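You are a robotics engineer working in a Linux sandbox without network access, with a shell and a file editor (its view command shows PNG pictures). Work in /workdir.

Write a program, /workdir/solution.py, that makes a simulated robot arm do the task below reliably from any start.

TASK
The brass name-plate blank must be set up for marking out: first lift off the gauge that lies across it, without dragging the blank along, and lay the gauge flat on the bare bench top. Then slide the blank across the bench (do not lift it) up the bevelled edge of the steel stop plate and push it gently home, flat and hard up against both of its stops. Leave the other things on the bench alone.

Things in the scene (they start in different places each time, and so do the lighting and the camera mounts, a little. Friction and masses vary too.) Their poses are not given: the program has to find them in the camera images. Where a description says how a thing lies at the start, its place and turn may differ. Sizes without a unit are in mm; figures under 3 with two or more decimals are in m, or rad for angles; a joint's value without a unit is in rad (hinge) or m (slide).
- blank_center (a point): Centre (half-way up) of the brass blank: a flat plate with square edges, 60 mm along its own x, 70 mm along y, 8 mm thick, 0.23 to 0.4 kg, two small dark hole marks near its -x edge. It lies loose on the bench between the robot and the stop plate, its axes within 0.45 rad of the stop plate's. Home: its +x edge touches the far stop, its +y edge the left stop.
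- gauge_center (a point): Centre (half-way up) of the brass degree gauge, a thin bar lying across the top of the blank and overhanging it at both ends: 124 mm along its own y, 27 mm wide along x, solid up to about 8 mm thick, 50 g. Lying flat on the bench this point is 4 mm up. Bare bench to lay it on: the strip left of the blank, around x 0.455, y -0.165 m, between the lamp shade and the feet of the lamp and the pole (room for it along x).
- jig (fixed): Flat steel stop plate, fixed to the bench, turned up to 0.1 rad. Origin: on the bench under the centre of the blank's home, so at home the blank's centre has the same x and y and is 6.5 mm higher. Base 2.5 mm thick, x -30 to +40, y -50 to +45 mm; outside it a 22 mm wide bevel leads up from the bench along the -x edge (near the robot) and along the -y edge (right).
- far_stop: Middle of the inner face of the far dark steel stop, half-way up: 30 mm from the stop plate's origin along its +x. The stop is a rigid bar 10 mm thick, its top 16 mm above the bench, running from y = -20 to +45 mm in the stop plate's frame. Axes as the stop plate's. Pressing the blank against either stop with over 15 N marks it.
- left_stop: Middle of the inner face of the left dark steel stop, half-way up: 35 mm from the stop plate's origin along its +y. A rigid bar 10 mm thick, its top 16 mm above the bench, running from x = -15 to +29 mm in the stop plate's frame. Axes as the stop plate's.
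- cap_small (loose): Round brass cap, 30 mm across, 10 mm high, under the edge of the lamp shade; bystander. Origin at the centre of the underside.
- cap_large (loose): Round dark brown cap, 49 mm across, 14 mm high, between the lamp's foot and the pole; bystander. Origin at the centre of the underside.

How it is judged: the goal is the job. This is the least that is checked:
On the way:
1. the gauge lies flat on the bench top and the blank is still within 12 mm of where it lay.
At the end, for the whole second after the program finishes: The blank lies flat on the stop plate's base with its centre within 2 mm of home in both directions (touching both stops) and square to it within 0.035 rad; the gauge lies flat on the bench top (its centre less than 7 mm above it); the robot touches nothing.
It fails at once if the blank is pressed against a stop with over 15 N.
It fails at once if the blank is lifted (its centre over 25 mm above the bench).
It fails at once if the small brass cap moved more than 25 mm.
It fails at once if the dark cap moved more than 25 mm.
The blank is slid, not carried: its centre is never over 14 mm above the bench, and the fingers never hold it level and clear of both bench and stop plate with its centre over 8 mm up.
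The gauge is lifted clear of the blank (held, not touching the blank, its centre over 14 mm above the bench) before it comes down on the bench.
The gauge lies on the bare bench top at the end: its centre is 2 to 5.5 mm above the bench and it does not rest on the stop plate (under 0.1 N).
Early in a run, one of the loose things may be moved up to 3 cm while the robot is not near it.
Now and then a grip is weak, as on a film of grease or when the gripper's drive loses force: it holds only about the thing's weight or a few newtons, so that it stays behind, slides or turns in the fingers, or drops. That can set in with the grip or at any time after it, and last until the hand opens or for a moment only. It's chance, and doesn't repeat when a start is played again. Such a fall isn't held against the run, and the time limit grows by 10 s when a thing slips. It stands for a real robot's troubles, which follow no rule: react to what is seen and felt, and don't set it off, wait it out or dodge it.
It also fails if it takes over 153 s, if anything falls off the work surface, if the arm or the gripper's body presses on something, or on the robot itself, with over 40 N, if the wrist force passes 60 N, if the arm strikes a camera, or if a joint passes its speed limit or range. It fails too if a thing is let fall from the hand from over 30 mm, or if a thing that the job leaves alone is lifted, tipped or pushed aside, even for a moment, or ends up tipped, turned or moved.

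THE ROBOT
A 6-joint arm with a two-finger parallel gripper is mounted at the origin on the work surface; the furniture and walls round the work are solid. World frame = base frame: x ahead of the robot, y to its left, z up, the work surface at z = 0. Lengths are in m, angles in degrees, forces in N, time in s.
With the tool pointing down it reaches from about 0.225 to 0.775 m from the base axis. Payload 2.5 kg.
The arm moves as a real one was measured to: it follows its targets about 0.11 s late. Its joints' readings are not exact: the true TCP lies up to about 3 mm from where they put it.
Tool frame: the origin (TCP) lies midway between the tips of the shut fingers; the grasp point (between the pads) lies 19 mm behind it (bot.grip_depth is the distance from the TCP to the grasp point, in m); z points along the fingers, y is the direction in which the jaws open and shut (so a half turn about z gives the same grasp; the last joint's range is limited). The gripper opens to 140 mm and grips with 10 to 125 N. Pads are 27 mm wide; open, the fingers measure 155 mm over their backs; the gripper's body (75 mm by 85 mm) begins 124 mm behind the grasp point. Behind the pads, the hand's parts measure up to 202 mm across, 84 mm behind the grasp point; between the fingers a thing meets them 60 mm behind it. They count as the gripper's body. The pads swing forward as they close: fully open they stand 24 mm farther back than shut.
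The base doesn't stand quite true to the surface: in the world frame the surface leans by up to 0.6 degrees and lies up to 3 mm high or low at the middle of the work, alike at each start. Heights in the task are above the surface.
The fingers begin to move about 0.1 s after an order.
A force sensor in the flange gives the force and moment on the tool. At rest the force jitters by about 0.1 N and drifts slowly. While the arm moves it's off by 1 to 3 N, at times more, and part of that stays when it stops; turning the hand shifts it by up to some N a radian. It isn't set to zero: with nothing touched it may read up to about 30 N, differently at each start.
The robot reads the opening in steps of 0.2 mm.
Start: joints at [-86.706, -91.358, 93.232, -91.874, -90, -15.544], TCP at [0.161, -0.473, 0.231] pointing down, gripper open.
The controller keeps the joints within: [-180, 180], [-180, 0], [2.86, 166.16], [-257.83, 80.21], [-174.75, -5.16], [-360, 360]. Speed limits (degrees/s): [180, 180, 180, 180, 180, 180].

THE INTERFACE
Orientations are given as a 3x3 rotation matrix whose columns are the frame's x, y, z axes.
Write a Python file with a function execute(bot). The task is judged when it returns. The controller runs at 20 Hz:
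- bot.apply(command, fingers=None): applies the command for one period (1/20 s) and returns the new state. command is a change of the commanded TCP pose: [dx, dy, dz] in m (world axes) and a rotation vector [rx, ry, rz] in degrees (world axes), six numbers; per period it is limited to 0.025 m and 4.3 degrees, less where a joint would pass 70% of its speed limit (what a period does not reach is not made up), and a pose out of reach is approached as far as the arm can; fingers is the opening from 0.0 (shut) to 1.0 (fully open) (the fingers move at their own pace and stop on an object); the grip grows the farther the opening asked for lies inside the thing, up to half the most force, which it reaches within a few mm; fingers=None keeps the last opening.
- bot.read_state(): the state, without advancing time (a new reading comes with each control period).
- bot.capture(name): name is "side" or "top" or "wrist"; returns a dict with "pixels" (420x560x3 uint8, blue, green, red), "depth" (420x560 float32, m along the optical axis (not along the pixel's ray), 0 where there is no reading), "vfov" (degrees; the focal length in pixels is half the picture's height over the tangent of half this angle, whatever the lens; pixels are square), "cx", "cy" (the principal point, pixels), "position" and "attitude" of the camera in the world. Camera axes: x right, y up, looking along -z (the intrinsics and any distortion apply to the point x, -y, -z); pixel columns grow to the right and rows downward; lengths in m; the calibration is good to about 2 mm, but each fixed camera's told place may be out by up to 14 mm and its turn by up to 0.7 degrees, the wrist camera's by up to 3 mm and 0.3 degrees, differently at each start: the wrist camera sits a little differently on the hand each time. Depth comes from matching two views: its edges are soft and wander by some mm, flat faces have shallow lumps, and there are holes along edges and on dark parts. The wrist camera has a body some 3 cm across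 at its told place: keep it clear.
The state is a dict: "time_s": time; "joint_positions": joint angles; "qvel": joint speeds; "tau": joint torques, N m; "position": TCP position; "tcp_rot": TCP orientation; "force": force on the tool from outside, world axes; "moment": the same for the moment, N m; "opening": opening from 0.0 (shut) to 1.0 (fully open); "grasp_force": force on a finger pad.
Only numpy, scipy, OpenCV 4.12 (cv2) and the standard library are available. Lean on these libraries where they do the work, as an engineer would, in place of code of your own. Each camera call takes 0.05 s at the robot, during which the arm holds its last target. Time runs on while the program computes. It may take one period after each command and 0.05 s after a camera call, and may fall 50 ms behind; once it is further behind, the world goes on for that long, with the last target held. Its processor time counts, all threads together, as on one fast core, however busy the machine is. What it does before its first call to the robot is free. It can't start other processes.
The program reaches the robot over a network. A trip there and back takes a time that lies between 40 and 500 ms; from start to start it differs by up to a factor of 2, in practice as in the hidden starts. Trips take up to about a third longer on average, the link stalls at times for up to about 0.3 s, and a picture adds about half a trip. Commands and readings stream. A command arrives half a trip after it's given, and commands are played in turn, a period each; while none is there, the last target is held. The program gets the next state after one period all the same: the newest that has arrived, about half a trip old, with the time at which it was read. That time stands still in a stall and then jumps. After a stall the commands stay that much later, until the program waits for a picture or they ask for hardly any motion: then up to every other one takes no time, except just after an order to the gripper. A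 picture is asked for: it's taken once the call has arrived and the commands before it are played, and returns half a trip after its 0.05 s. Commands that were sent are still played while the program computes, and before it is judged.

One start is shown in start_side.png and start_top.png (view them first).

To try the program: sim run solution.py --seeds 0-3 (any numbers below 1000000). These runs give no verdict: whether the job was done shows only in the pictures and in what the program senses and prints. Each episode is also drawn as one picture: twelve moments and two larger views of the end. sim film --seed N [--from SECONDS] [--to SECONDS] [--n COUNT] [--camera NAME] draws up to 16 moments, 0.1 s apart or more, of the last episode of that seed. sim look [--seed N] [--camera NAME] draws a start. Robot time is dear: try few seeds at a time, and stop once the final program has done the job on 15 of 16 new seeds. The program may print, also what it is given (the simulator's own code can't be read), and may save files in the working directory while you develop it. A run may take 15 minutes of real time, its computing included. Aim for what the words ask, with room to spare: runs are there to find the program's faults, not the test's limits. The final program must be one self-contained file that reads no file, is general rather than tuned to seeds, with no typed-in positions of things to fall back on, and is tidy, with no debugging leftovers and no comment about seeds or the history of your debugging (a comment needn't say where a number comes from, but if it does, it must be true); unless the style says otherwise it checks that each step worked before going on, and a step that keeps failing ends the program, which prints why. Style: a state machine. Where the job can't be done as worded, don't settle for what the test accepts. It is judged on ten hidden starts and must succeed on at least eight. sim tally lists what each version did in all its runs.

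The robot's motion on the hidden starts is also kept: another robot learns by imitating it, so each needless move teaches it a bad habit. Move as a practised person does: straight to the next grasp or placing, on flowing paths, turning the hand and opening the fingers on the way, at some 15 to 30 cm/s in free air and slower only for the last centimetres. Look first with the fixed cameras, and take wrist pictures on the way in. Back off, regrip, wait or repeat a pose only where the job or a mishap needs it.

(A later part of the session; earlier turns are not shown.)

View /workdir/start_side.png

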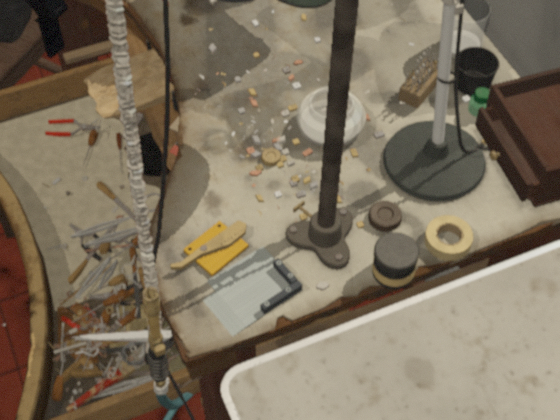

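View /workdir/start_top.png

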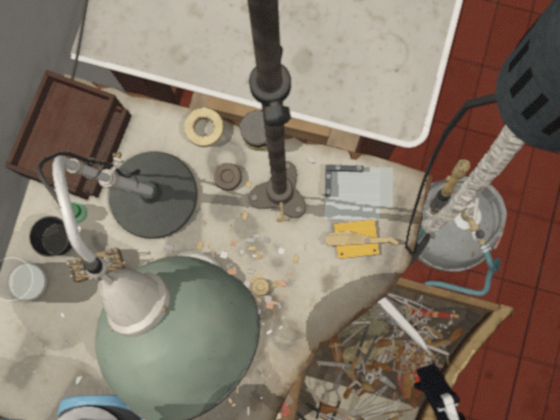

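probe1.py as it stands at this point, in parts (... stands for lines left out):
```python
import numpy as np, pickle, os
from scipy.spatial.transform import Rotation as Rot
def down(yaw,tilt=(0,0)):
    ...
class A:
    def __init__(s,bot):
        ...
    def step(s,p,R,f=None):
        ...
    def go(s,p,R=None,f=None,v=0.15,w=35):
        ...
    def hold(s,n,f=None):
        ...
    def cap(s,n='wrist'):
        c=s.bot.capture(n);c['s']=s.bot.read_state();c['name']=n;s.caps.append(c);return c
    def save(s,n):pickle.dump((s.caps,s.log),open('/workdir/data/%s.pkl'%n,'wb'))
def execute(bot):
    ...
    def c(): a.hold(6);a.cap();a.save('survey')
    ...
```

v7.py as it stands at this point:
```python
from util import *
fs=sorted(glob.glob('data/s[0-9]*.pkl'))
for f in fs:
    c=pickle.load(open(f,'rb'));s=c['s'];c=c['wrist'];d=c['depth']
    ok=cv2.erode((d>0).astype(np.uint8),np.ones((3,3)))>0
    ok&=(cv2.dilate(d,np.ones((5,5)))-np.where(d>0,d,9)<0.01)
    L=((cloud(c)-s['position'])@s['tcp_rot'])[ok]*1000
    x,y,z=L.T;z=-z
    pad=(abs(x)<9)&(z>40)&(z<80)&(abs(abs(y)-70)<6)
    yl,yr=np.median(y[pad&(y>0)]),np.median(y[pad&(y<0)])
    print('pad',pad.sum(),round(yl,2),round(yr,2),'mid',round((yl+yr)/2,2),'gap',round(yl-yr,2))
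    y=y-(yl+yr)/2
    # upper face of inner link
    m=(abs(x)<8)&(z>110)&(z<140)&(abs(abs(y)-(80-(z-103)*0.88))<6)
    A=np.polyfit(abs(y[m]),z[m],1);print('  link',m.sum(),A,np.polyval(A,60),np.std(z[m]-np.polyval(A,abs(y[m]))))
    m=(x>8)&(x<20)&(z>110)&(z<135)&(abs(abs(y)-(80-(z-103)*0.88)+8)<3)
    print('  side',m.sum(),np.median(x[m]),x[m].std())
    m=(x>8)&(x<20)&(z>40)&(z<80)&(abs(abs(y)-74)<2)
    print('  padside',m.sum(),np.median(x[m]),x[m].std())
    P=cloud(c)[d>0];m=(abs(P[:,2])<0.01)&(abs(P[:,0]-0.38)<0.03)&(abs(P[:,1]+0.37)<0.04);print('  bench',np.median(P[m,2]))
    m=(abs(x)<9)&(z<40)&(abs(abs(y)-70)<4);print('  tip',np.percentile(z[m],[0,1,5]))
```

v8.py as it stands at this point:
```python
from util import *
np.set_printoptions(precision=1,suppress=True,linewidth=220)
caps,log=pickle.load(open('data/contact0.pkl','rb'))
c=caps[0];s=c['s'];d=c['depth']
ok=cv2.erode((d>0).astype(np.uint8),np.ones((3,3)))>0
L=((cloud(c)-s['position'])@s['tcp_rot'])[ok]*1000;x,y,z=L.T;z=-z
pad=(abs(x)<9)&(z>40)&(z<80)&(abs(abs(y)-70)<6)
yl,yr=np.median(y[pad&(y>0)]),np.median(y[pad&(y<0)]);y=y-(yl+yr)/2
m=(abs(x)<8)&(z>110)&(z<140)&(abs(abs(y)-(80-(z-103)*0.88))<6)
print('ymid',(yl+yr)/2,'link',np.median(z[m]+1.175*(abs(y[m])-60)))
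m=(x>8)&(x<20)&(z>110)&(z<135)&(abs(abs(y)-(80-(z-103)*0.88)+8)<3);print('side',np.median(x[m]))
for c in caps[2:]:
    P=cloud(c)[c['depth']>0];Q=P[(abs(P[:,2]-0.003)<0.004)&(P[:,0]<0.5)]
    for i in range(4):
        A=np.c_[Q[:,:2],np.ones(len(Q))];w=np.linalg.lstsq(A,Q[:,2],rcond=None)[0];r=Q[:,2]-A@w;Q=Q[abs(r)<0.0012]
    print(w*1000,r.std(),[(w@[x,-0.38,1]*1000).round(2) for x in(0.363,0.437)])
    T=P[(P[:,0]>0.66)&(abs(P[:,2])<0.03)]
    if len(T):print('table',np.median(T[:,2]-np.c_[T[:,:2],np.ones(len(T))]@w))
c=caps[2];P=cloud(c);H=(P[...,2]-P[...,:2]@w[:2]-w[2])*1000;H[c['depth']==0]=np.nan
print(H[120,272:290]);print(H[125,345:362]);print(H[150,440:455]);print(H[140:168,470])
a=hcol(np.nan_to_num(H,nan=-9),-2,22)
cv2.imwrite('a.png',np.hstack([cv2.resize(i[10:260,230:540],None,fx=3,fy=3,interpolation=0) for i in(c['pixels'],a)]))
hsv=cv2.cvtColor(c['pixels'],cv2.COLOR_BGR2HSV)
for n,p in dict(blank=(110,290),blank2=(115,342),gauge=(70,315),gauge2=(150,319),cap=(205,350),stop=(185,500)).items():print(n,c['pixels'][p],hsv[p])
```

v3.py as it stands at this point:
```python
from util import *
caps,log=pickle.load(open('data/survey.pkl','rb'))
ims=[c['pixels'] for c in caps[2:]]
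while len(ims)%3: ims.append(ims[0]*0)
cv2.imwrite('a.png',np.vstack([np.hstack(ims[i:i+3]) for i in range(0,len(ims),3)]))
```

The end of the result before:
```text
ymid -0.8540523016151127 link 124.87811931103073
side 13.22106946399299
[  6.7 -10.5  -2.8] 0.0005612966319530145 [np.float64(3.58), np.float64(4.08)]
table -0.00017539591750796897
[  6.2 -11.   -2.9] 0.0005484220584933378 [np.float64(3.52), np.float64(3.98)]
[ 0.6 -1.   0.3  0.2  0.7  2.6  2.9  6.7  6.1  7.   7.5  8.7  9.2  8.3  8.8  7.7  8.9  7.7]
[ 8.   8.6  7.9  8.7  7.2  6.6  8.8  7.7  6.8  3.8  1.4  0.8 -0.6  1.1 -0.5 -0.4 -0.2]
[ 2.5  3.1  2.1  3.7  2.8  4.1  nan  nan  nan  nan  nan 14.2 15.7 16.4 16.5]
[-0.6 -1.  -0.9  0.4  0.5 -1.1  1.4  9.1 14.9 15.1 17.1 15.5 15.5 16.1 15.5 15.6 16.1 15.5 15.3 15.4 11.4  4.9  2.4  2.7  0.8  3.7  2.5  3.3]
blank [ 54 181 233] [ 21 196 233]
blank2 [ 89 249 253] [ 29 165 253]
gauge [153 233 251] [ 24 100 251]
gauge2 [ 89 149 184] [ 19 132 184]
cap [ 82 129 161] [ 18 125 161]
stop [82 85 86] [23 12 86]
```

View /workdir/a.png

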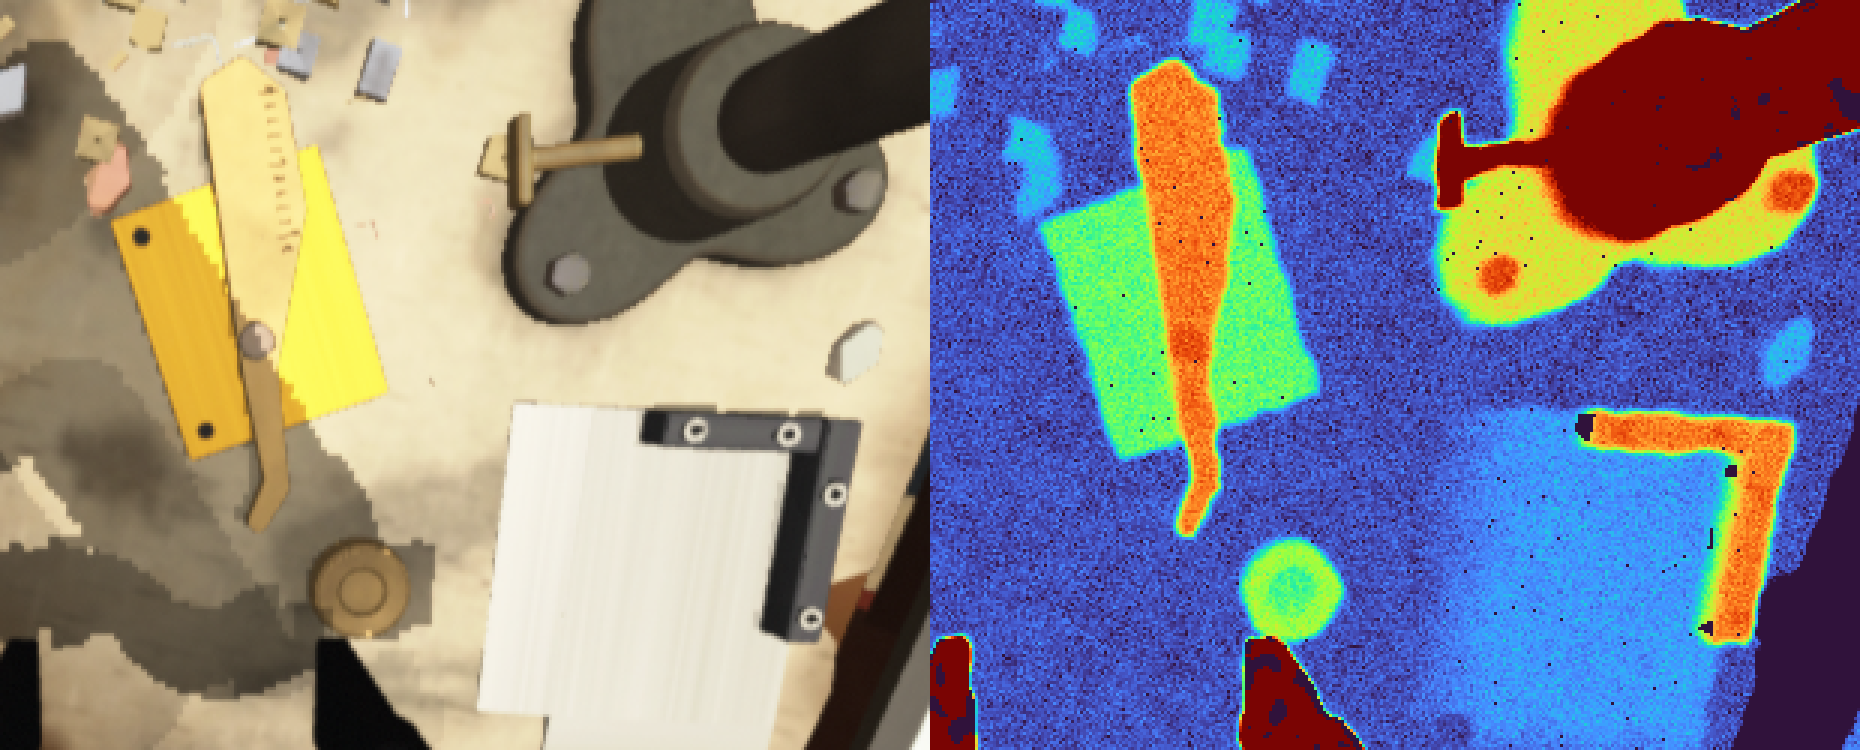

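```bash
cd /workdir; cat > solution.py <<'E'
"""Set the brass blank up for marking out: lift the gauge off, lay it down, slide the blank home.

The work lies in a narrow gap between a lamp, a pole and a hanging shaft.  The hand therefore works
with its jaws along the blank's x axis and its camera to the left, and leans sideways by as much as
keeps the wrist in that gap.

A hand state is [x, y, z, yaw, lean, back, gap]: x and y of the point between the finger tips, z of
the lowest corner of the tips, the heading of the jaw axis, the lean of the wrist to the right and
backwards, and the gap between the pads.  A flat pose is [x, y, yaw].  Units: m, degrees, N.
"""
import itertools
from dataclasses import dataclass

import cv2
import numpy as np
from scipy import ndimage
from scipy.interpolate import BSpline
from scipy.optimize import least_squares
from scipy.spatial.transform import Rotation

X, Y, Z, YAW, LEAN, BACK, GAP = range(7)
PERIOD = 0.05
TIME_LIMIT = 140.0
MAX_VISITS = 5


def box(x0, x1, y0, y1):
    return np.array([(x0, y0), (x1, y0), (x1, y1), (x0, y1)])


# The parts, each in its own frame; outlines run counter-clockwise.
BLANK = box(-0.030, 0.030, -0.035, 0.035)
BLANK_LENGTH, THICKNESS, BASE_HEIGHT = 0.060, 0.008, 0.0025
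STOPS = np.array([(0.030, -0.020), (0.040, -0.020), (0.040, 0.045),
                  (-0.015, 0.045), (-0.015, 0.035), (0.030, 0.035)])
PLATE = box(-0.052, 0.040, -0.072, 0.045)
BEVEL_STEPS = [((-0.048, 0.045), (-0.015, 0.045)), ((-0.048, -0.050), (-0.030, -0.050))]
LANE_ENTRY = np.array([-0.084, -0.005])   # blank centre at the bevel's foot, just right of its home line

# The gripper.
STROKE, PAD_HALF_WIDTH, PAD_THICKNESS = 0.140, 0.0135, 0.0075
JAWS_ALONG_X = np.array([[0.0, 1, 0], [1, 0, 0], [0, 0, -1]])

# Keep-out capsules (end, end, radius) round the cell's fixed furniture, surveyed with the cameras.
FURNITURE = [
    ((0.288, -0.122, 0.321), (0.288, -0.122, 0.322), 0.105),   # bench lamp
    ((0.330, -0.065, 0.420), (0.360, -0.040, 0.500), 0.040),
    ((0.539, -0.246, 0.000), (0.550, -0.242, 0.750), 0.014),   # pole, its collar and clamp screw
    ((0.539, -0.246, 0.000), (0.539, -0.246, 0.030), 0.026),
    ((0.530, -0.250, 0.033), (0.490, -0.250, 0.033), 0.011),
    ((0.480, -0.500, 0.000), (0.455, -0.472, 0.220), 0.011),   # hanging shaft
    ((0.455, -0.472, 0.220), (0.432, -0.432, 0.750), 0.011),
    ((0.436, -0.476, 0.000), (0.441, -0.450, 0.100), 0.004),   # its cable
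    ((0.441, -0.450, 0.100), (0.455, -0.439, 0.200), 0.004),
    ((0.455, -0.439, 0.200), (0.482, -0.426, 0.400), 0.004),
    ((0.482, -0.426, 0.400), (0.492, -0.405, 0.650), 0.004),
]
WANTED_CLEARANCE, LEAST_CLEARANCE = 0.018, 0.002


class Failure(Exception):
    """The job cannot go on."""


# ---------------------------------------------------------------- geometry

def unit(v):
    return v / np.linalg.norm(v, axis=-1, keepdims=True)


def turn(points, yaw):
    c, s = np.cos(np.radians(yaw)), np.sin(np.radians(yaw))
    x, y = np.moveaxis(np.asarray(points, float), -1, 0)
    return np.stack([c * x - s * y, s * x + c * y], axis=-1)


def to_world(pose, points):
    """Points of a flat pose's frame in the world; a stack of poses gives a stack of point sets."""
    pose = np.asarray(pose)
    if pose.ndim > 1:
        pose = pose[..., None, :]
    return pose[..., :2] + turn(points, pose[..., 2])


def to_local(pose, points):
    return turn(np.asarray(points) - pose[:2], -pose[2])


def relative(frame, pose):
    return np.r_[to_local(frame, pose[:2]), pose[2] - frame[2]]


def rim(outline, per_side=12):
    """Points along a polygon's sides."""
    return np.linspace(outline, np.roll(outline, -1, axis=0), per_side, endpoint=False).reshape(-1, 2)


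def finger_prints(gap):
    """Points round the two finger tips, seen from above, in the hand's flat frame."""
    front = rim(box(gap / 2, gap / 2 + PAD_THICKNESS, -PAD_HALF_WIDTH, PAD_HALF_WIDTH), 4)
    return np.vstack([front, -front])


def tip_setback(gap):
    """How far the tips stand behind the TCP: they swing on links 0.1 m long."""
    return 0.1 * (np.sqrt(1 - 0.05 ** 2) - np.sqrt(1 - (gap / 0.2 - 0.05) ** 2))


def tcp_poses(hands):
    """TCP positions and orientations for hand states."""
    x, y, z, yaw, lean, back, gap = np.atleast_2d(hands).T
    rot = Rotation.from_euler('ZXY', np.column_stack([yaw, lean, -back]), degrees=True).as_matrix() @ JAWS_ALONG_X
    corner = PAD_HALF_WIDTH * abs(rot[:, 2, 0]) + (gap / 2 + PAD_THICKNESS) * abs(rot[:, 2, 1])
    return np.column_stack([x, y, z + corner]) + tip_setback(gap)[:, None] * rot[:, :, 2], rot


def hand_state(position, rot, gap):
    """The inverse of tcp_poses."""
    yaw, lean, forward = Rotation.from_matrix(rot @ JAWS_ALONG_X.T).as_euler('ZXY', degrees=True)
    hand = np.array([0, 0, 0, yaw, lean, -forward, gap])
    hand[:3] = position - tcp_poses(hand)[0][0]
    return hand


def robot_balls(hands):
    """Centres and radii of balls that cover the forearm, wrist, camera and gripper (a UR5e's sizes)."""
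    position, rot = tcp_poses(hands)
    x, y, z = np.moveaxis(rot, -1, 0)
    gap = hands[:, GAP, None]
    tips, wrist = position - tip_setback(gap) * z, position - 0.3434 * z
    base = np.arctan2(wrist[:, 1], wrist[:, 0]) - np.arcsin(np.minimum(0.134 / np.hypot(*wrist[:, :2].T), 1))
    left = np.column_stack([-np.sin(base), np.cos(base), np.zeros_like(base)])
    axis5 = unit(np.cross(z, left))
    bend = wrist - 0.0997 * axis5
    fore = bend - 0.134 * left
    shoulder = np.array([0, 0, 0.1625])
    span, out = np.linalg.norm(fore - shoulder, axis=1, keepdims=True), unit(fore - shoulder)
    along = (0.425 ** 2 - 0.3922 ** 2 + span ** 2) / (2 * span)
    elbow = shoulder + along * out + np.sqrt(np.maximum(0.425 ** 2 - along ** 2, 0)) * np.cross(out, left)
    camera = position + 0.082 * x - 0.0065 * y - 0.223 * z
    links = [(position - 0.178 * z, wrist - 0.02 * z, 0.043, 9), (wrist, bend - 0.02 * axis5, 0.043, 6),
             (bend, fore - 0.015 * left, 0.043, 6), (fore, elbow, 0.045, 10), (camera, camera - 0.025 * x, 0.02, 2)]
    for side, edge in itertools.product((-y, y), (-0.009 * x, 0.009 * x)):
        pad = tips + (gap / 2 + 0.004) * side + edge
        links += [(pad - 0.006 * z, pad - 0.065 * z, 0.006, 4),
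                  (pad + 0.016 * side - 0.082 * z, position + 0.054 * side + edge - 0.165 * z, 0.012, 6)]
    centres = np.concatenate([np.linspace(a, b, count, axis=1) for a, b, _, count in links], axis=1)
    return centres, np.concatenate([[radius] * count for _, _, radius, count in links])


class KeepOut:
    """Distance from the robot to the furniture, and the leans that keep it."""
    LOW, STEP, SHAPE = np.array([0.0, -0.65, -0.02]), 0.005, (150, 140, 140)

    def __init__(self):
        points = self.LOW + self.STEP * np.moveaxis(np.indices(self.SHAPE), 0, -1)
        self.field = np.full(self.SHAPE, np.inf)
        for start, end, radius in FURNITURE:
            axis, offset = np.subtract(end, start), points - start
            along = np.clip(offset @ axis / (axis @ axis), 0, 1)
            self.field = np.minimum(self.field, np.linalg.norm(offset - along[..., None] * axis, axis=-1) - radius)

    def clearance(self, hands, extra_leans=(0.0,)):
        """A row for each hand state, a column for each lean added to it."""
        trial = np.repeat(np.atleast_2d(hands), len(extra_leans), axis=0)
        trial[:, LEAN] += np.resize(extra_leans, len(trial))
        centres, radii = robot_balls(trial)
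        index = np.moveaxis((centres - self.LOW) / self.STEP, -1, 0)
        distance = ndimage.map_coordinates(self.field, index, order=1, mode='nearest')
        return (distance - radii).min(axis=1).reshape(-1, len(extra_leans))

    def leaned(self, hands):
        """The hand states, each leaned just enough for a good clearance, and those clearances."""
        hands, leans = np.array(hands, ndmin=2), np.arange(-36.0, 37.0)
        table = self.clearance(hands, leans)
        best = np.argmax(np.minimum(table, WANTED_CLEARANCE) - 0.0005 * abs(leans), axis=1)
        hands[:, LEAN] += leans[best]
        return hands, table[np.arange(len(hands)), best]

    def threaded(self, path):
        """The path with a smooth extra lean, nil at its ends, that steers the wrist clear."""
        stride = len(path) // 20
        if self.clearance(path[::stride]).min() >= WANTED_CLEARANCE - 0.003:
            return path
        leans = np.arange(-16.0, 17.0, 2.0)
        table = self.clearance(path[::stride], leans)
        waves = np.sin(np.pi * np.outer([1, 2, 3], np.linspace(0, 1, len(path))))
        mixes = np.array(list(itertools.product(range(-10, 11), range(-4, 5), range(-2, 3))), float)
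        extra = mixes @ waves[:, ::stride]
        clear = np.column_stack([np.interp(extra[:, k], leans, row) for k, row in enumerate(table)])
        cost = (np.maximum(WANTED_CLEARANCE - clear, 0) ** 2).mean(axis=1) + 2e-7 * (mixes ** 2) @ [1, 4, 9]
        path = path.copy()
        path[:, LEAN] += mixes[np.argmin(cost)] @ waves
        return path


# ---------------------------------------------------------------- motion

def curve(points, count=121):
    """A smooth path from the first point to the last that rounds off the ones between."""
    points = np.asarray(points, float)
    degree = min(2, len(points) - 1)
    knots = np.r_[[0] * degree, np.linspace(0, 1, len(points) - degree + 1), [1] * degree]
    return BSpline(knots, points, degree)(np.linspace(0, 1, count))


def raised(hand, height):
    return hand + height * np.eye(7)[Z]


class Arm:
    """Streams hand states to the robot."""
    TURN_RATE = 75.0
    LEAD = 0.0008   # the arm yields about 1 mm to 12 N, so this lead over its readings caps a push

    def __init__(self, bot, keep_out):
        self.bot, self.keep_out = bot, keep_out
        self.state = bot.read_state()
        self.position, self.rot = self.state['position'], self.state['tcp_rot']
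        self.hand = hand_state(self.position, self.rot, self.state['opening'] * STROKE)
        self.squeeze = 0.0

    @property
    def opening(self):
        return self.state['opening'] * STROKE

    @property
    def push_force(self):
        """Force on the one pad that pushes; the reading is the mean of both pads."""
        return 2 * self.state['grasp_force']

    def step(self, hand):
        (position,), (rot,) = tcp_poses(hand)
        command = np.r_[position - self.position, Rotation.from_matrix(rot @ self.rot.T).as_rotvec(degrees=True)]
        self.state = self.bot.apply(command, float(np.clip((hand[GAP] - self.squeeze) / STROKE, 0, 1)))
        self.position, self.rot, self.hand = position, rot, hand

    def hold(self, periods):
        for _ in range(periods):
            self.step(self.hand)

    def move(self, *points, speed=0.25, start_speed=0.25, end_speed=0.25, abort=None):
        """Flow past the points to the last one.  False if abort() cut the move short."""
        path = self.keep_out.threaded(curve([self.hand, *points]))
        if self.keep_out.clearance(path[::3]).min() < LEAST_CLEARANCE:
            raise Failure('there is no way past the lamp, the pole and the hanging shaft')
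        position, rot = tcp_poses(path)
        length = np.linalg.norm(np.diff(position, axis=0), axis=1)
        angle = np.degrees(Rotation.from_matrix(rot[1:] @ rot[:-1].transpose(0, 2, 1)).magnitude())
        swing = np.linalg.norm(np.diff(position - 0.34 * rot[:, :, 2], axis=0), axis=1)
        gone = np.cumsum(length)
        limit = np.minimum(speed, np.minimum(start_speed + 5 * gone, end_speed + 5 * (gone[-1] - gone)))
        needs = [length / limit, angle / self.TURN_RATE, swing / 0.3, abs(np.diff(path[:, GAP])) / 0.15]
        times = np.r_[0, np.cumsum(np.max(needs, axis=0) + 1e-5)]
        ease = np.hanning(9)[1:-1]
        ticks = np.arange(1 - len(ease), times[-1] / PERIOD + len(ease)) * PERIOD
        for moment in np.convolve(np.clip(ticks, 0, times[-1]), ease / ease.sum(), 'valid')[1:]:
            self.step(np.array([np.interp(moment, times, column) for column in path.T]))
            if abort and abort():
                return False
        return True

    def creep(self, direction, distance, until):
        """Feel along a level direction, never far ahead of the readings.  True once until() holds."""
        direction = np.r_[unit(np.asarray(direction)), 0]
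        start, origin, asked = self.hand, self.position, 0.0
        for _ in range(int(10 / PERIOD)):
            reached = (self.state['position'] - origin) @ direction
            if until():
                return True
            if reached > distance - self.LEAD / 2:
                break
            asked = max(asked, min(asked + 0.003 * PERIOD, reached + self.LEAD, distance))
            self.step(start + np.r_[asked * direction, np.zeros(4)])
        return False

    def set_gap(self, gap, squeeze=0.0):
        """Order the fingers to a gap, with the TCP staying where it is."""
        self.hand, self.squeeze = hand_state(self.position, self.rot, gap), squeeze

    def grip(self, width, squeeze):
        """Close on a thing of about that width.  True if the pads have it."""
        self.set_gap(width, squeeze + 0.001)
        openings = []
        for _ in range(int(2 / PERIOD)):
            self.hold(1)
            openings.append(self.opening)
            if self.state['grasp_force'] > 4 and len(openings) > 2 and openings[-3] - openings[-1] < 0.0005:
                self.set_gap(self.opening, squeeze)
                return abs(self.opening - width) < 0.006
        return False

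    def picture(self):
        self.hold(2)
        shot = self.bot.capture('wrist')
        self.state = self.bot.read_state()
        return shot


# ---------------------------------------------------------------- vision

def point_cloud(shot, depth):
    rows, columns = np.indices(depth.shape, np.float32)
    focal = depth.shape[0] / 2 / np.tan(np.radians(shot['vfov']) / 2)
    rays = np.dstack([(columns - shot['cx']) / focal, (shot['cy'] - rows) / focal, -np.ones_like(rows)])
    return (rays * depth[..., None]) @ shot['attitude'].T + shot['position']


def square(size):
    return np.ones((size, size), np.uint8)


def grown(mask, size):
    return cv2.dilate(mask.astype(np.uint8), square(size)) > 0


def spot_blank(shot):
    """Rough place of the blank in the top picture: the yellowest patch of its size at bench height."""
    points = point_cloud(shot, cv2.medianBlur(shot['depth'], 5))
    blue, green, red = cv2.split(shot['pixels'].astype(np.float32))
    yellow = (np.minimum(red, green) - blue) / (np.maximum(red, green) + 20)
    on_bench = abs(points[..., 2] - 0.01) < 0.035
    score = cv2.blur(yellow * on_bench, (23, 23)) * on_bench
    if score.max() < 0.25:
        raise Failure('the top camera does not see the blank')
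    return points[np.unravel_index(np.argmax(score), score.shape)][:2]


def camera_shift(shot, position, rot):
    """Error of the wrist camera's told place, in the tool frame, from how it sees the wide open fingers."""
    depth = shot['depth']
    x, y, z = ((point_cloud(shot, depth)[~grown(depth == 0, 3)] - position) @ rot).T
    pads = (abs(x) < 0.009) & (abs(z + 0.06) < 0.02) & (abs(abs(y) - STROKE / 2) < 0.006)
    if min(np.sum(pads & (y > 0)), np.sum(pads & (y < 0))) < 30:
        raise Failure('the wrist camera does not see the fingers')
    across = (np.median(y[pads & (y > 0)]) + np.median(y[pads & (y < 0)])) / 2
    off_link = z + 0.1256 - 1.175 * (abs(y - across) - 0.06)   # from the inner links' sloping upper faces
    links = abs(z + 0.124) < 0.013
    upper = links & (abs(x) < 0.008) & (abs(off_link) < 0.007)
    flank = links & (abs(x - 0.013) < 0.005) & (abs(off_link - 0.011) < 0.004)
    return -np.array([np.median(x[flank]) - 0.0123, across, np.median(off_link[upper])])


class View:
    """A wrist picture as points and their heights above the bench, without the hand and what it holds."""

    def __init__(self, shot, arm, shift, holding):
        depth = cv2.medianBlur(shot['depth'], 3)
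        self.eye = shot['position'] + arm.rot @ shift
        points = point_cloud(dict(shot, position=self.eye), depth)
        x, y, z = np.moveaxis((points - arm.position) @ arm.rot, -1, 0)
        x, y, z, half = abs(x), abs(y), z + tip_setback(arm.hand[GAP]), arm.hand[GAP] / 2
        hand = (x < 0.017) & (abs(y - half - 0.004) < 0.007) & (z < 0.001) | (x < 0.04) & (y < 0.11) & (z < -0.06)
        jump = cv2.morphologyEx(depth, cv2.MORPH_GRADIENT, square(3)) > 0.02
        self.valid = ~grown(hand & (depth > 0), 7) & ~grown(jump | (depth == 0), 3)
        self.plane = self.fit_bench(points[::4, ::4][self.valid[::4, ::4]], arm.position[:2])
        self.xy = points[..., :2]
        self.height = (points[..., 2] - self.xy @ self.plane[:2] - self.plane[2]).astype(np.float32)
        if holding:
            self.valid &= ~grown((x < 0.1) & (y < 0.025) & (self.height > 0.013), 7)
        blue, _, red = cv2.split(cv2.blur(shot['pixels'], (3, 3)).astype(np.float32))
        self.brass = red - blue > 0.24 * red + 3
        self.edges = self.find_edges()

    @staticmethod
    def fit_bench(points, near):
        points = points[(abs(points[:, 2]) < 0.02) & (np.linalg.norm(points[:, :2] - near, axis=1) < 0.25)]
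        if len(points) < 300:
            raise Failure('the wrist camera does not see the bench')
        terms = np.column_stack([points[:, :2], np.ones(len(points))])
        plane = np.array([0, 0, np.median(points[:, 2])])
        for band in (0.004, 0.002, 0.0013, 0.001, 0.001):
            close = abs(terms @ plane - points[:, 2]) < band
            plane = np.linalg.lstsq(terms[close], points[close, 2], rcond=None)[0]
        return plane

    def find_edges(self):
        """Steps in height: each one's place half-way up, its top's height, and where that ray meets the top."""
        smooth = cv2.blur(self.height, (3, 3))
        top, foot = cv2.dilate(smooth, square(7)), cv2.erode(smooth, square(7))
        level = self.height - (top + foot) / 2
        step = ~grown(~self.valid, 5) & (top - foot > 0.004) & (foot > -0.003) & (top < 0.02)
        places, tops, rises = [], [], []
        for a, b in ((np.s_[:-1], np.s_[1:]), (np.s_[:, :-1], np.s_[:, 1:])):
            at = step[a] & step[b] & (level[a] * level[b] < 0)
            share = (level[a][at] / (level[a][at] - level[b][at]))[:, None]
            places.append((1 - share) * self.xy[a][at] + share * self.xy[b][at])
            tops.append(top[a][at])
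            rises.append((top[a][at] - foot[a][at]) / 2)
        places, tops, rises = map(np.concatenate, (places, tops, rises))
        return places, tops, places + (self.eye[:2] - places) * (rises / (self.eye[2] - tops))[:, None]

    def fit_outline(self, pose, outline, lowest, highest):
        """The pose that lays an outline on the edges of that height, or None if too few of them show."""
        places, tops, crests = self.edges
        pick = (tops > lowest) & (tops < highest) & (np.linalg.norm(places - pose[:2], axis=1) < 0.07)
        places, crests = places[pick], crests[pick]
        sides = np.roll(outline, -1, axis=0) - outline
        normals = turn(unit(sides), -90)
        for gate in (0.005, 0.002):
            offset = to_local(pose, places)[:, None] - outline
            along = (offset * sides).sum(axis=2) / (sides ** 2).sum(axis=1)
            distance = np.where(abs(along - 0.5) < 0.48, abs((offset * normals).sum(axis=2)), 1)
            close = distance.min(axis=1) < gate
            side = distance.argmin(axis=1)[close]
            normal, corner = normals[side], outline[side]
            if len(side) < 50 or abs(normal).sum(axis=0).min() < 12:
                return None
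            # A side that faces the camera is seen half-way up; one that faces away only at its crest.
            hidden = (turn(normal, pose[2]) * (places[close] - self.eye[:2])).sum(axis=1) > 0
            seen = np.where(hidden[:, None], crests[close], places[close])
            pose = least_squares(lambda p: ((to_local(p, seen) - corner) * normal).sum(axis=1) * 1000,
                                 pose, x_scale=(0.001, 0.001, 1), loss='soft_l1', f_scale=0.5, max_nfev=12).x
        return pose


@dataclass
class Gauge:
    pose: np.ndarray      # its middle, and the heading of jaws that grip it there
    outline: np.ndarray   # in that frame
    width: float          # across the jaws
    top: float            # height at the grip
    highest: float


class Scene:
    """What the wrist pictures have shown: the parts' poses and a height map of everything else."""
    CELL, SIZE = 0.002, 260

    def __init__(self, centre):
        self.origin = centre - self.CELL * self.SIZE / 2
        self.clutter = np.full((self.SIZE, self.SIZE), np.nan, np.float32)
        self.void = np.zeros((self.SIZE, self.SIZE), bool)
        self.plane = np.zeros(3)
        self.blank = self.jig = self.gauge = None
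        self.blank_seen, self.blank_tops = False, None

    def bench(self, xy):
        return xy @ self.plane[:2] + self.plane[2]

    def cells(self, xy):
        index = np.clip(np.rint((xy - self.origin) / self.CELL), 0, self.SIZE - 1).astype(int)
        return index[..., 0], index[..., 1]

    def mask_of(self, polygons):
        """The cells that the polygons cover."""
        mask = np.zeros((self.SIZE, self.SIZE), np.uint8)
        for polygon in polygons:
            cv2.fillPoly(mask, [np.column_stack(self.cells(np.asarray(polygon))[::-1])], 1)
        return mask > 0

    def distance_to(self, mask):
        """A function that gives the distance from points to the masked cells."""
        field = self.CELL * cv2.distanceTransform((~mask).astype(np.uint8), cv2.DIST_L2, cv2.DIST_MASK_PRECISE)
        return lambda xy: field[self.cells(xy)]

    def update(self, view, holding):
        self.plane = view.plane
        xy, height, brass = view.xy[view.valid], view.height[view.valid], view.brass[view.valid]
        deep = height < -0.012
        self.void[self.cells(view.eye[:2] + (xy[deep] - view.eye[:2])
                             * (view.eye[2] / (view.eye[2] - height[deep]))[:, None])] = True
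        keep = ~deep & (height < 0.07)
        xy, height, brass = xy[keep], height[keep], brass[keep]
        cells = self.cells(xy)
        heights = np.full((self.SIZE, self.SIZE), np.nan, np.float32)
        np.fmax.at(heights, cells, height)
        is_brass = np.zeros_like(self.void)
        is_brass[cells[0][brass], cells[1][brass]] = True

        self.find_jig(view, heights, is_brass)
        self.find_blank(view, heights, is_brass, xy, height)
        parts = grown(self.mask_of([to_world(self.blank, BLANK)]), 5)
        if not holding:
            parts |= grown(self.find_gauge(heights, is_brass, parts, xy, height), 3)
        self.clutter = np.where(parts, 0, np.where(np.isnan(heights), self.clutter, heights))

    def match(self, member, other, outline, yaws):
        """The flat pose at which an outline best covers the member cells, or None."""
        image, best = member.astype(np.float32) - other, (0.35, None)
        for yaw in yaws:
            inside = np.zeros((71, 71), np.uint8)
            cv2.fillPoly(inside, [np.rint(turn(outline, yaw)[:, ::-1] / self.CELL + 35).astype(int)], 1)
            score = cv2.filter2D(image, -1, (1.5 * inside - 0.5 * grown(inside, 5)) / inside.sum())
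            _, peak, _, (column, row) = cv2.minMaxLoc(score)
            if peak > best[0]:
                best = peak, np.r_[self.origin + self.CELL * np.array([row, column]), yaw]
        return best[1]

    def find_jig(self, view, heights, is_brass):
        guess = self.jig
        if guess is None:
            guess = self.match((abs(heights - 0.0165) < 0.004) & ~is_brass, heights < 0.009, STOPS, range(-6, 7, 3))
        fit = None if guess is None else view.fit_outline(guess, STOPS, 0.0135, 0.02)
        if fit is not None:
            self.jig = fit
        elif self.jig is None:
            raise Failure('the stop plate is not to be seen')

    def find_blank(self, view, heights, is_brass, xy, height):
        guess = self.match((abs(heights - 0.009) < 0.0035) & is_brass, heights < 0.0055, BLANK, range(-42, 43, 6))
        fit = None if guess is None else view.fit_outline(guess, BLANK, 0.006, 0.0128)
        self.blank_seen = fit is not None
        if self.blank_seen:
            self.blank = fit
            local = to_local(fit, xy)
            face = (abs(local) < BLANK[2] - 0.004).all(axis=1) & (abs(height - 0.009) < 0.004)
            terms = np.column_stack([local[face], np.ones(face.sum())])
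            self.blank_tops = np.c_[BLANK, np.ones(4)] @ np.linalg.lstsq(terms, height[face], rcond=None)[0]
        elif self.blank is None:
            raise Failure('the blank is not to be seen')

    def find_gauge(self, heights, is_brass, blank_cells, xy, height):
        """Look for a brass bar, first above the blank's height and then lower.  Returns its cells."""
        self.gauge = None
        above = (heights > 0.0128) & (heights < 0.035)
        for mask in (above, above | (heights > 0.0058) & (heights < 0.035) & ~blank_cells):
            mask = cv2.morphologyEx((mask & is_brass).astype(np.uint8), cv2.MORPH_CLOSE, square(2))
            labels = ndimage.label(mask, square(3))[0]
            areas = np.bincount(labels.ravel()) * self.CELL ** 2
            for label in np.flatnonzero((areas > 0.0012) & (areas < 0.0036)):
                cells = labels == label
                places = self.origin + self.CELL * np.argwhere(cells)
                jaws = np.linalg.eigh(np.cov(places.T))[1][:, 0]
                pose = np.r_[places.mean(axis=0), (np.degrees(np.arctan2(jaws[1], jaws[0])) + 90) % 180 - 90]
                width, length = np.ptp(to_local(pose, places), axis=0)
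                if width < 0.042 and 0.075 < length < 0.145:
                    inside = cells[self.cells(xy)]
                    self.gauge = self.measure_gauge(pose, places, xy[inside], height[inside], heights[cells])
                    return cells
        return np.zeros_like(above)

    @staticmethod
    def measure_gauge(pose, places, xy, height, cell_heights):
        across, along = to_local(pose, xy).T
        middle = abs(along) < PAD_HALF_WIDTH
        top = np.median(height[middle])
        low, high = np.percentile(across[middle & (height > top - 0.003)], (1, 99))
        pose = np.r_[to_world(pose, ((low + high) / 2, 0)), pose[2]]
        hull = cv2.convexHull(to_local(pose, places).astype(np.float32))[:, 0]
        return Gauge(pose, hull, high - low, top, np.percentile(cell_heights, 90))


# ---------------------------------------------------------------- planning on the bench

def plan_route(scene, obstacles):
    """Flat poses that take the gripped blank to the foot of the bevel, square to the stop plate."""
    start = scene.blank
    entry = LANE_ENTRY.copy()
    entry[0] = np.clip(to_local(scene.jig, start[:2])[0], entry[0], -0.055)
    goal = np.r_[to_world(scene.jig, entry), scene.jig[2]]
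    steps = scene.mask_of([to_world(scene.jig, step) for step in BEVEL_STEPS])
    to_thing, to_step, to_void = map(scene.distance_to, (obstacles, steps, scene.void))
    detours = np.array(list(itertools.product(np.linspace(-0.06, 0.06, 7), repeat=2)))
    routes = np.array([[start, np.r_[(start[:2] + goal[:2]) / 2 + detour, start[2] + share * (goal[2] - start[2])], goal]
                       for detour in detours for share in (0.5, 0.0, 1.0)])
    poses = curve(routes.swapaxes(0, 1), 25).swapaxes(0, 1)
    edge = to_world(poses, rim(BLANK))
    room = np.minimum(to_thing(edge).min(axis=2), to_thing(to_world(poses, finger_prints(BLANK_LENGTH))).min(axis=2))
    step_room = to_step(edge).min(axis=2)
    wanted = min(0.008, room[0, 0], room[0, -1])
    cost = (np.linalg.norm(np.diff(poses[..., :2], axis=1), axis=2).sum(axis=1)
            + 50 * np.maximum(wanted - room.min(axis=1), 0) + 20 * np.maximum(0.003 - step_room, 0).mean(axis=1)
            + 20 * np.maximum(0.025 - to_void(poses[..., :2]).min(axis=1), 0))
    best = np.argmin(cost)
    return routes[best] if room[best].min() > 0.001 else None


def swept_by(scene, route):
    """The cells that the blank and the fingers round it cover on a route, and the stop plate's."""
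    body = box(-0.047, 0.047, -0.035, 0.035)
    return scene.mask_of([*to_world(curve(route, 12), body), to_world(scene.jig, PLATE)])


def plan_spot(scene, keep_out, gauge, grasp, reserved):
    """The hand state that lays the gauge on the nearest bare bench which is out of the blank's way."""
    unseen = cv2.morphologyEx(np.isnan(scene.clutter).astype(np.uint8), cv2.MORPH_OPEN, square(4)) > 0
    to_blocked = scene.distance_to((scene.clutter > 0.006) | unseen | scene.void | reserved)
    to_scrap, to_tall = scene.distance_to(scene.clutter > 0.0024), scene.distance_to(scene.clutter > 0.018)
    shape = np.vstack([rim(gauge.outline, 3), finger_prints(gauge.width + 0.012)])
    shifts = np.arange(-0.2, 0.201, 0.008)
    places = np.array(list(itertools.product(shifts, shifts))) + grasp[:2]
    places = places[to_blocked(places) > 0.028]
    poses = np.vstack([np.c_[places, np.full(len(places), yaw)] for yaw in range(-45, 46, 15)])
    prints = to_world(poses, shape)
    room = to_blocked(prints).min(axis=1)
    cost = (np.linalg.norm(poses[:, :2] - grasp[:2], axis=1) + 0.001 * abs(poses[:, 2] - grasp[YAW])
            + 6 * np.maximum(0.016 - room, 0) + 0.5 * (to_scrap(prints) < 0.003).mean(axis=1))
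    order = np.argsort(np.where(room > 0.007, cost, np.inf))[:np.sum(room > 0.007)]
    for batch in np.array_split(order[:240], 10):
        ways = np.linspace(grasp[[X, Y, YAW]], poses[batch], 6)
        batch = batch[to_tall(to_world(ways, shape)).min(axis=(0, 2)) > 0.004]
        if len(batch) == 0:
            continue
        hands, clear = keep_out.leaned([[x, y, scene.bench(np.array([x, y])) + 0.0012, yaw, grasp[LEAN], 0,
                                         gauge.width + 0.012] for x, y, yaw in poses[batch]])
        total = np.where(clear > 0.012, cost[batch] + 0.002 * abs(hands[:, LEAN] - grasp[LEAN]), np.inf)
        if np.isfinite(total.min()):
            return np.r_[hands[np.argmin(total), :GAP], grasp[GAP]]
    raise Failure('there is no bare bench within reach for the gauge')


# ---------------------------------------------------------------- the state machine

class Job:
    """Each state is a method that does one step, checks it, and returns the next state."""

    def __init__(self, bot):
        self.bot, self.keep_out = bot, KeepOut()
        self.arm = Arm(bot, self.keep_out)
        self.shift = self.scene = self.gauge = self.grasp = self.spot = None
        self.trouble = 'no trouble noted'

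    def run(self):
        visits, state = {}, self.survey
        while state:
            name = state.__name__
            visits[name] = visits.get(name, 0) + 1
            if visits[name] > MAX_VISITS or self.arm.state['time_s'] > TIME_LIMIT:
                raise Failure(f'giving up at {name}: {self.trouble}')
            state = state()

    # Helpers.

    def note(self, trouble):
        self.trouble = trouble
        print(f"{self.arm.state['time_s']:.1f} s: {trouble}")

    def look(self, holding=False):
        self.scene.update(View(self.arm.picture(), self.arm, self.shift, holding), holding)

    def hand_at(self, pose, height, gap, lean=0.0, back=0.0):
        """The hand over a flat pose, its tips that high above the bench, leaned clear of the furniture."""
        hand = [*pose[:2], self.scene.bench(pose[:2]) + height, pose[2], lean, back, gap]
        return self.keep_out.leaned(hand)[0][0]

    def pusher_at(self, pose, height, back, gap=0.070):
        """The hand with its rear pad against the near edge of a blank at that pose."""
        hand = self.hand_at(np.r_[to_world(pose, ((gap - BLANK_LENGTH) / 2, 0)), pose[2]], height, gap, back=back)
        rear_tip = hand[:2] - gap / 2 * tcp_poses(hand)[1][0, :2, 1]
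        hand[:2] += to_world(pose, (-BLANK_LENGTH / 2, 0)) - rear_tip
        return hand

    def on_jig(self, x, y):
        return np.r_[to_world(self.scene.jig, (x, y)), self.scene.jig[2]]

    def gauge_cells(self):
        gauge = self.scene.gauge or self.gauge
        return self.scene.mask_of([to_world(gauge.pose, gauge.outline)])

    def route(self, round_gauge):
        things = self.scene.clutter > 0.0065
        return plan_route(self.scene, things | self.gauge_cells() if round_gauge else things)

    def reserved(self):
        route = self.route(round_gauge=False)
        if route is None:
            raise Failure('something on the bench that must be left alone bars the way to the stop plate')
        return swept_by(self.scene, route)

    def gauge_is_laid(self):
        gauge = self.scene.gauge
        return abs(gauge.highest - THICKNESS) < 0.0025 and not (self.gauge_cells() & self.reserved()).any()

    def gauge_grasp(self):
        """The hand shut on the gauge, its tips just above whatever lies under them."""
        scene, gauge = self.scene, self.scene.gauge
        prints = to_world(gauge.pose, np.vstack([finger_prints(gauge.width + extra) for extra in (0.008, 0.02)]))
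        ground = np.nan_to_num(scene.clutter[scene.cells(prints)]).max()
        if (abs(to_local(scene.blank, prints)) < BLANK[2] + 0.005).all(axis=1).any():
            ground = max(ground, THICKNESS)
        height = max(gauge.top - THICKNESS + 0.0016, ground + 0.001)
        if height > gauge.top - 0.003:
            raise Failure('there is no room for the fingers beside the gauge')
        return self.hand_at(gauge.pose, height, gauge.width, lean=10.0)

    def hover_over_spot(self):
        dip = abs(self.gauge.outline[:, 1]).max() * abs(np.sin(np.radians(self.spot[LEAN] - self.grasp[LEAN])))
        return raised(self.spot, 0.024 + dip)

    @staticmethod
    def opened(hand, extra):
        """The same TCP pose with the fingers wider apart."""
        (position,), (rot,) = tcp_poses(hand)
        return hand_state(position, rot, hand[GAP] + extra)

    def let_go(self, extra):
        gap = self.arm.hand[GAP] + extra
        self.arm.set_gap(gap)
        self.arm.hold(4)

    def lost_grip(self):
        return self.arm.state['grasp_force'] < 0.5 and self.arm.opening < self.arm.hand[GAP] - 0.0005

    # States.

    def survey(self):
        """Find the work with the top camera, then take it all in with the wrist camera on the way there."""
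        arm = self.arm
        blank = spot_blank(self.bot.capture('top'))
        self.shift = camera_shift(self.bot.capture('wrist'), arm.position, arm.rot)
        self.scene = Scene(blank)
        place = blank - 0.13 * unit(blank - arm.hand[:2])
        arm.move(self.hand_at(np.r_[place, -65], 0.12, 0.05, lean=24))
        self.look()
        if self.scene.gauge is None:
            raise Failure('the gauge is not to be seen')
        return self.reach_gauge

    def reach_gauge(self):
        """Come in over the gauge and take a close look, in case it has been moved."""
        self.gauge, grasp = self.scene.gauge, self.gauge_grasp()
        near = self.keep_out.leaned(raised(self.opened(grasp, 0.024), 0.045))[0][0]
        self.arm.move(near)
        self.look()
        if self.scene.gauge is None:
            self.note('the gauge is not where it was')
            return self.find_gauge
        moved = np.linalg.norm(self.scene.gauge.pose[:2] - grasp[:2]) > 0.015
        return self.reach_gauge if moved else self.grasp_gauge

    def grasp_gauge(self):
        self.gauge, self.grasp = self.scene.gauge, self.gauge_grasp()
        self.spot = plan_spot(self.scene, self.keep_out, self.gauge, self.grasp, self.reserved())
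        astride = self.opened(self.grasp, 0.016)
        self.arm.move(raised(astride, 0.022), astride, end_speed=0.04)
        if self.arm.grip(self.gauge.width, 0.0015):
            self.grasp = self.arm.hand
            self.spot[GAP] = self.grasp[GAP]
            return self.carry_gauge
        self.note('the fingers did not close on the gauge')
        return self.find_gauge

    def carry_gauge(self):
        """Lift the gauge straight off the blank, carry it over its spot, and see that the spot is still free."""
        arm, hover = self.arm, self.hover_over_spot()
        lift = raised(arm.hand, max(hover[Z] - arm.hand[Z], 0.028))
        held = arm.move(raised(arm.hand, 0.015), lift, hover, start_speed=0.05, abort=self.lost_grip)
        if held:
            self.look(holding=True)
        if not held or self.lost_grip():
            self.note('the gauge slipped out of the fingers')
            return self.find_gauge
        prints = to_world(self.spot[[X, Y, YAW]], np.vstack([rim(self.gauge.outline, 3), finger_prints(0.04)]))
        reserved = self.reserved()
        if self.scene.distance_to((self.scene.clutter > 0.0065) | reserved)(prints).min() < 0.004:
            self.note("the gauge's spot is no longer free")
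            self.spot = plan_spot(self.scene, self.keep_out, self.gauge, np.r_[hover[:LEAN], self.grasp[LEAN:]], reserved)
            arm.move(self.hover_over_spot())
        return self.lay_gauge

    def lay_gauge(self):
        """Set the gauge down, low end first: it swivels flat between the pads.  Then head for the blank."""
        arm, scene = self.arm, self.scene
        self.spot[Z] = scene.bench(self.spot[:2]) + 0.0012
        arm.move(self.spot, speed=0.08, end_speed=0.025)
        self.gauge.pose = self.spot[[X, Y, YAW]]
        self.let_go(0.012)
        between = scene.blank + 0.35 * (self.gauge.pose - scene.blank)
        clear = raised(arm.hand, 0.022)
        arm.move(clear, raised(clear, 0.02), self.hand_at(between, 0.07, 0.076), start_speed=0.08)
        self.look()
        if scene.gauge and self.gauge_is_laid():
            return self.grasp_blank
        self.note('the gauge is not seen lying flat and out of the way')
        return self.reach_gauge if scene.gauge else self.find_gauge

    def find_gauge(self):
        """After a mishap: open, rise, and see where the gauge lies now."""
        arm, scene = self.arm, self.scene
        self.let_go(max(0.044 - arm.hand[GAP], 0))
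        place = (arm.hand[:2] + self.gauge.pose[:2]) / 2 - (0.015, 0.02)
        arm.move(raised(arm.hand, 0.03), self.hand_at(np.r_[place, 0], 0.1, 0.076))
        self.look()
        if scene.gauge is None:
            self.note('the gauge is not to be seen')
            return self.find_gauge
        self.gauge = scene.gauge
        return self.grasp_blank if self.gauge_is_laid() else self.reach_gauge

    def grasp_blank(self):
        arm, scene = self.arm, self.scene
        self.gauge = scene.gauge or self.gauge
        if not scene.blank_seen:
            self.note('the blank is not to be seen')
            return self.find_blank
        to_thing = scene.distance_to((scene.clutter > 0.0065) | self.gauge_cells())
        if to_thing(to_world(scene.blank, finger_prints(0.072))).min() < 0.002:
            raise Failure('there is no room for the fingers beside the blank')
        astride = self.opened(self.hand_at(scene.blank, BASE_HEIGHT + 0.0005, BLANK_LENGTH), 0.012)
        arm.move(raised(astride, 0.045), raised(astride, 0.018), astride, end_speed=0.04)
        if arm.grip(BLANK_LENGTH, 0.0015):
            return self.slide_blank
        self.note('the fingers did not close on the blank')
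        return self.find_blank

    def find_blank(self):
        """After a mishap: open, rise, and see where the blank lies now."""
        arm, scene = self.arm, self.scene
        self.let_go(max(0.072 - arm.hand[GAP], 0))
        arm.move(raised(arm.hand, 0.025), self.hand_at(arm.hand[[X, Y, YAW]], 0.05, 0.076), start_speed=0.06)
        self.look()
        return self.grasp_blank

    def slide_blank(self):
        """Slide the gripped blank over the bench to the foot of the bevel, turning it square."""
        arm, scene = self.arm, self.scene
        route = self.route(round_gauge=True)
        if route is None:
            raise Failure('something on the bench that must be left alone bars the way to the stop plate')
        hands = [self.hand_at(pose, BASE_HEIGHT + 0.0005, arm.hand[GAP]) for pose in route[1:]]
        arm.move(*hands, speed=0.09, start_speed=0.05, end_speed=0.05)
        self.look()
        x, y, yaw = relative(scene.jig, scene.blank)
        in_hand = relative(arm.hand[[X, Y, YAW]], scene.blank)
        if scene.blank_seen and abs(y - LANE_ENTRY[1]) < 0.004 and abs(yaw) < 3 and abs(in_hand[0]) < 0.004:
            return self.push_blank
        self.note('the blank is not lined up with its home')
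        return self.find_blank

    def push_blank(self):
        """Push the blank up the bevel with the rear pad, tipping the hand back to lift the other over the stop."""
        arm, scene = self.arm, self.scene
        x, y, _ = relative(scene.jig, scene.blank)
        lane = min(y, LANE_ENTRY[1])
        self.let_go(0.006)
        points = [self.pusher_at(self.on_jig(x, y), 0.0032, 0, 0.068),
                  self.pusher_at(self.on_jig(max(x + 0.008, -0.062), lane), 0.0026, 3),
                  self.pusher_at(self.on_jig(-0.040, lane), 0.002, 9),
                  self.pusher_at(self.on_jig(-0.022, lane / 2), 0.0024, 14),
                  self.pusher_at(self.on_jig(-0.0025, 0.0012), 0.0034, 14)]
        if arm.move(*points, speed=0.05, start_speed=0.02, end_speed=0.008, abort=lambda: arm.push_force > 9):
            return self.seat_blank
        self.note('the blank caught on something')
        return self.withdraw

    def seat_blank(self):
        """Feel the blank up to the far stop, then let the pad's friction carry it along to the left one."""
        arm, jig = self.arm, self.scene.jig
        if not arm.creep(turn((1, 0.35), jig[2]), 0.008, lambda: arm.push_force > 5):
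            self.note('the far stop was not felt')
            return self.withdraw
        left, before = turn((0, 1), jig[2]), arm.state['force'][:2]
        arm.creep(left, 0.003, lambda: (before - arm.state['force'][:2]) @ left > 3 or arm.push_force > 11)
        return self.withdraw

    def withdraw(self):
        """Take the pad straight off the blank, rise, and see whether the blank is home."""
        arm, scene = self.arm, self.scene
        off = arm.hand + np.r_[turn((-0.008, 0), scene.jig[2]), np.zeros(5)]
        above = self.keep_out.leaned(raised(off, 0.035))[0][0]
        arm.move(off, raised(off, 0.008), above, start_speed=0.02)
        self.look()
        x, y, yaw = relative(scene.jig, scene.blank)
        flat = abs(scene.blank_tops - BASE_HEIGHT - THICKNESS).max() < 0.0015
        if scene.blank_seen and flat and max(abs(x), abs(y)) < 0.0012 and abs(yaw) < 1.3:
            print(f'The blank is home: seen {x * 1000:.1f} mm, {y * 1000:.1f} mm and {yaw:.1f} degrees from it.')
            return None
        self.note(f'the blank is seen {x * 1000:.1f} mm, {y * 1000:.1f} mm and {yaw:.1f} degrees from home')
        return self.grasp_blank if x < -0.02 else self.nudge_blank

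    def nudge_blank(self):
        """Put the rear pad behind a blank that is nearly home."""
        scene = self.scene
        x, y, yaw = relative(scene.jig, scene.blank)
        behind = self.pusher_at(self.on_jig(x - 0.006, y), 0.0034, 14)
        touch = self.pusher_at(self.on_jig(-0.002 - 0.035 * abs(np.radians(yaw)), y), 0.0034, 14)
        self.arm.move(raised(behind, 0.015), behind, behind, touch, speed=0.1, end_speed=0.008)
        return self.seat_blank


def execute(bot):
    try:
        Job(bot).run()
    except Failure as failure:
        print(f'Stopped: {failure}')
E
cat > wrap.txt <<'E'


import pickle as _pk, time as _t, os as _os
_execute = execute
class _Spy:
    def __init__(s, bot):
        s.b = bot; s.f = None; s.buf = []; s.job = None
    def put(s, *r):
        s.buf.append(r)
        if s.f:
            for r in s.buf: _pk.dump(r, s.f)
            s.buf = []; s.f.flush()
    def read_state(s): return s.b.read_state()
    def apply(s, c, f=None):
        st = s.b.apply(c, f); s.put('step', st, s.job.arm.hand.copy(), f, s.job.arm.position.copy()); return st
    def capture(s, n):
        c = s.b.capture(n)
        if s.f is None:
            name = 'r%d' % int(abs(c['position'][0]) * 1e6); print('log', name); s.f = open('/workdir/data/%s.pkl' % name, 'wb')
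        a = s.job.arm; s.put('cap', n, c, a.position, a.rot, a.hand); return c
def execute(bot):
    np.set_printoptions(precision=1, suppress=True, linewidth=200)
    spy = _Spy(bot); job = Job(spy); spy.job = job
    def wrap(n):
        fn = getattr(job, n)
        def g():
            print('%5.1f %s' % (job.arm.state['time_s'], n), job.arm.hand * [1e3,1e3,1e3,1,1,1,1e3]); spy.put('state', n); return fn()
        g.__name__ = n; setattr(job, n, g)
    for n in 'survey reach_gauge grasp_gauge carry_gauge lay_gauge find_gauge grasp_blank find_blank slide_blank push_blank seat_blank withdraw nudge_blank'.split():
        if hasattr(job, n): wrap(n)
    look = job.look
    def lk(holding=False):
        spy.put('holding', holding); t = _t.process_time(); look(holding); sc = job.scene; g = sc.gauge; m = [1e3,1e3,1]
        print('      jig', sc.jig*m, 'blank', sc.blank_seen, relative(sc.jig, sc.blank)*m, sc.blank_tops*1e3, 'gauge', g and not holding and (g.pose*m, np.array([g.width, g.top, g.highest])*1e3), 'cpu %.2f' % (_t.process_time()-t))
    job.look = lk
    try: job.run()
    except Failure as e: print('Stopped:', e)
E
cat > off0.py <<'E'
from solution import *
import pickle,glob,time,types
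np.set_printoptions(precision=2,suppress=True,linewidth=200)
for f in sorted(glob.glob('data/s[0-9]*.pkl')):
    d=pickle.load(open(f,'rb'));print(spot_blank(d['top']),camera_shift(d['wrist'],d['s']['position'],d['s']['tcp_rot'])*1e3)
c0,_=pickle.load(open('data/contact0.pkl','rb'));c1,_=pickle.load(open('data/survey.pkl','rb'));c2,_=pickle.load(open('data/contact.pkl','rb'))
sh=camera_shift(c0[0],c0[0]['s']['position'],c0[0]['s']['tcp_rot']);print(sh*1e3)
sc=Scene(spot_blank(c0[1]))
for c in c1[6:9]+c0[2:]+c2[2:]:
    s=c['s'];arm=types.SimpleNamespace(position=s['position'],rot=s['tcp_rot'],hand=hand_state(s['position'],s['tcp_rot'],s['opening']*.14))
    t=time.process_time();v=View(c,arm,sh,False);t1=time.process_time();sc.update(v,False);g=sc.gauge;m=[1e3,1e3,1]
    print(sc.jig*m,sc.blank_seen,sc.blank*m,sc.blank_tops*1e3,g and (g.pose*m,np.array([g.width,g.top,g.highest])*1e3),sc.bench(np.array([.437,-.38]))*1e3,round(t1-t,3),round(time.process_time()-t1,3))
E
OMP_NUM_THREADS=1 OPENBLAS_NUM_THREADS=1 python off0.py
```

```text
[ 0.43 -0.39] [-0.1   2.12 -0.99]
[ 0.47 -0.36] [ 0.57 -0.82 -0.79]
[ 0.43 -0.31] [ 1.14 -0.44 -1.81]
[ 0.44 -0.44] [-1.36  0.03 -0.21]
[-0.93  0.85 -0.74]
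[ 548.85 -361.68   -1.54] True [ 420.23 -287.88   18.87] [8.28 8.47 8.72 8.54] (array([ 423.31, -271.92,    4.24]), array([23.7 , 16.27,   nan])) 3.7865819333259316 0.018 0.081
[ 548.33 -361.51   -3.05] True [ 420.65 -287.9    19.29] [8.27 8.55 8.88 8.59] (array([ 423.64, -273.61,    4.97]), array([20.28, 16.18, 16.7 ])) 4.303541367183934 0.031 0.067
[ 550.58 -361.52   -2.74] True [ 421.41 -287.9    19.31] [8.16 8.43 8.78 8.52] (array([ 424.59, -273.93,    4.87]), array([20.76, 16.19,   nan])) 4.579797585544531 0.015 0.069
[ 550.08 -361.33   -2.82] True [ 421.76 -287.97   19.06] [8.21 8.46 8.64 8.39] (array([ 424.57, -274.55,    4.85]), array([19.62, 16.15, 16.88])) 4.827129980896603 0.016 0.067
[ 550.08 -361.34   -2.32] True [ 421.8  -287.68   19.  ] [8.17 8.45 8.66 8.39] (array([ 424.98, -274.13,    4.68]), array([19.76, 16.14,   nan])) 4.730241150633356 0.018 0.067
[ 549.98 -362.15   -2.95] True [ 422.35 -289.01   19.37] [8.19 8.47 8.68 8.4 ] (array([ 425.12, -275.48,    4.99]), array([21.32, 15.94, 16.83])) 5.010999835510106 0.02 0.068
[ 550.31 -362.97   -2.74] False [ 422.35 -289.01   19.37] [8.19 8.47 8.68 8.4 ] None 4.9658018700467625 0.02 0.059
```

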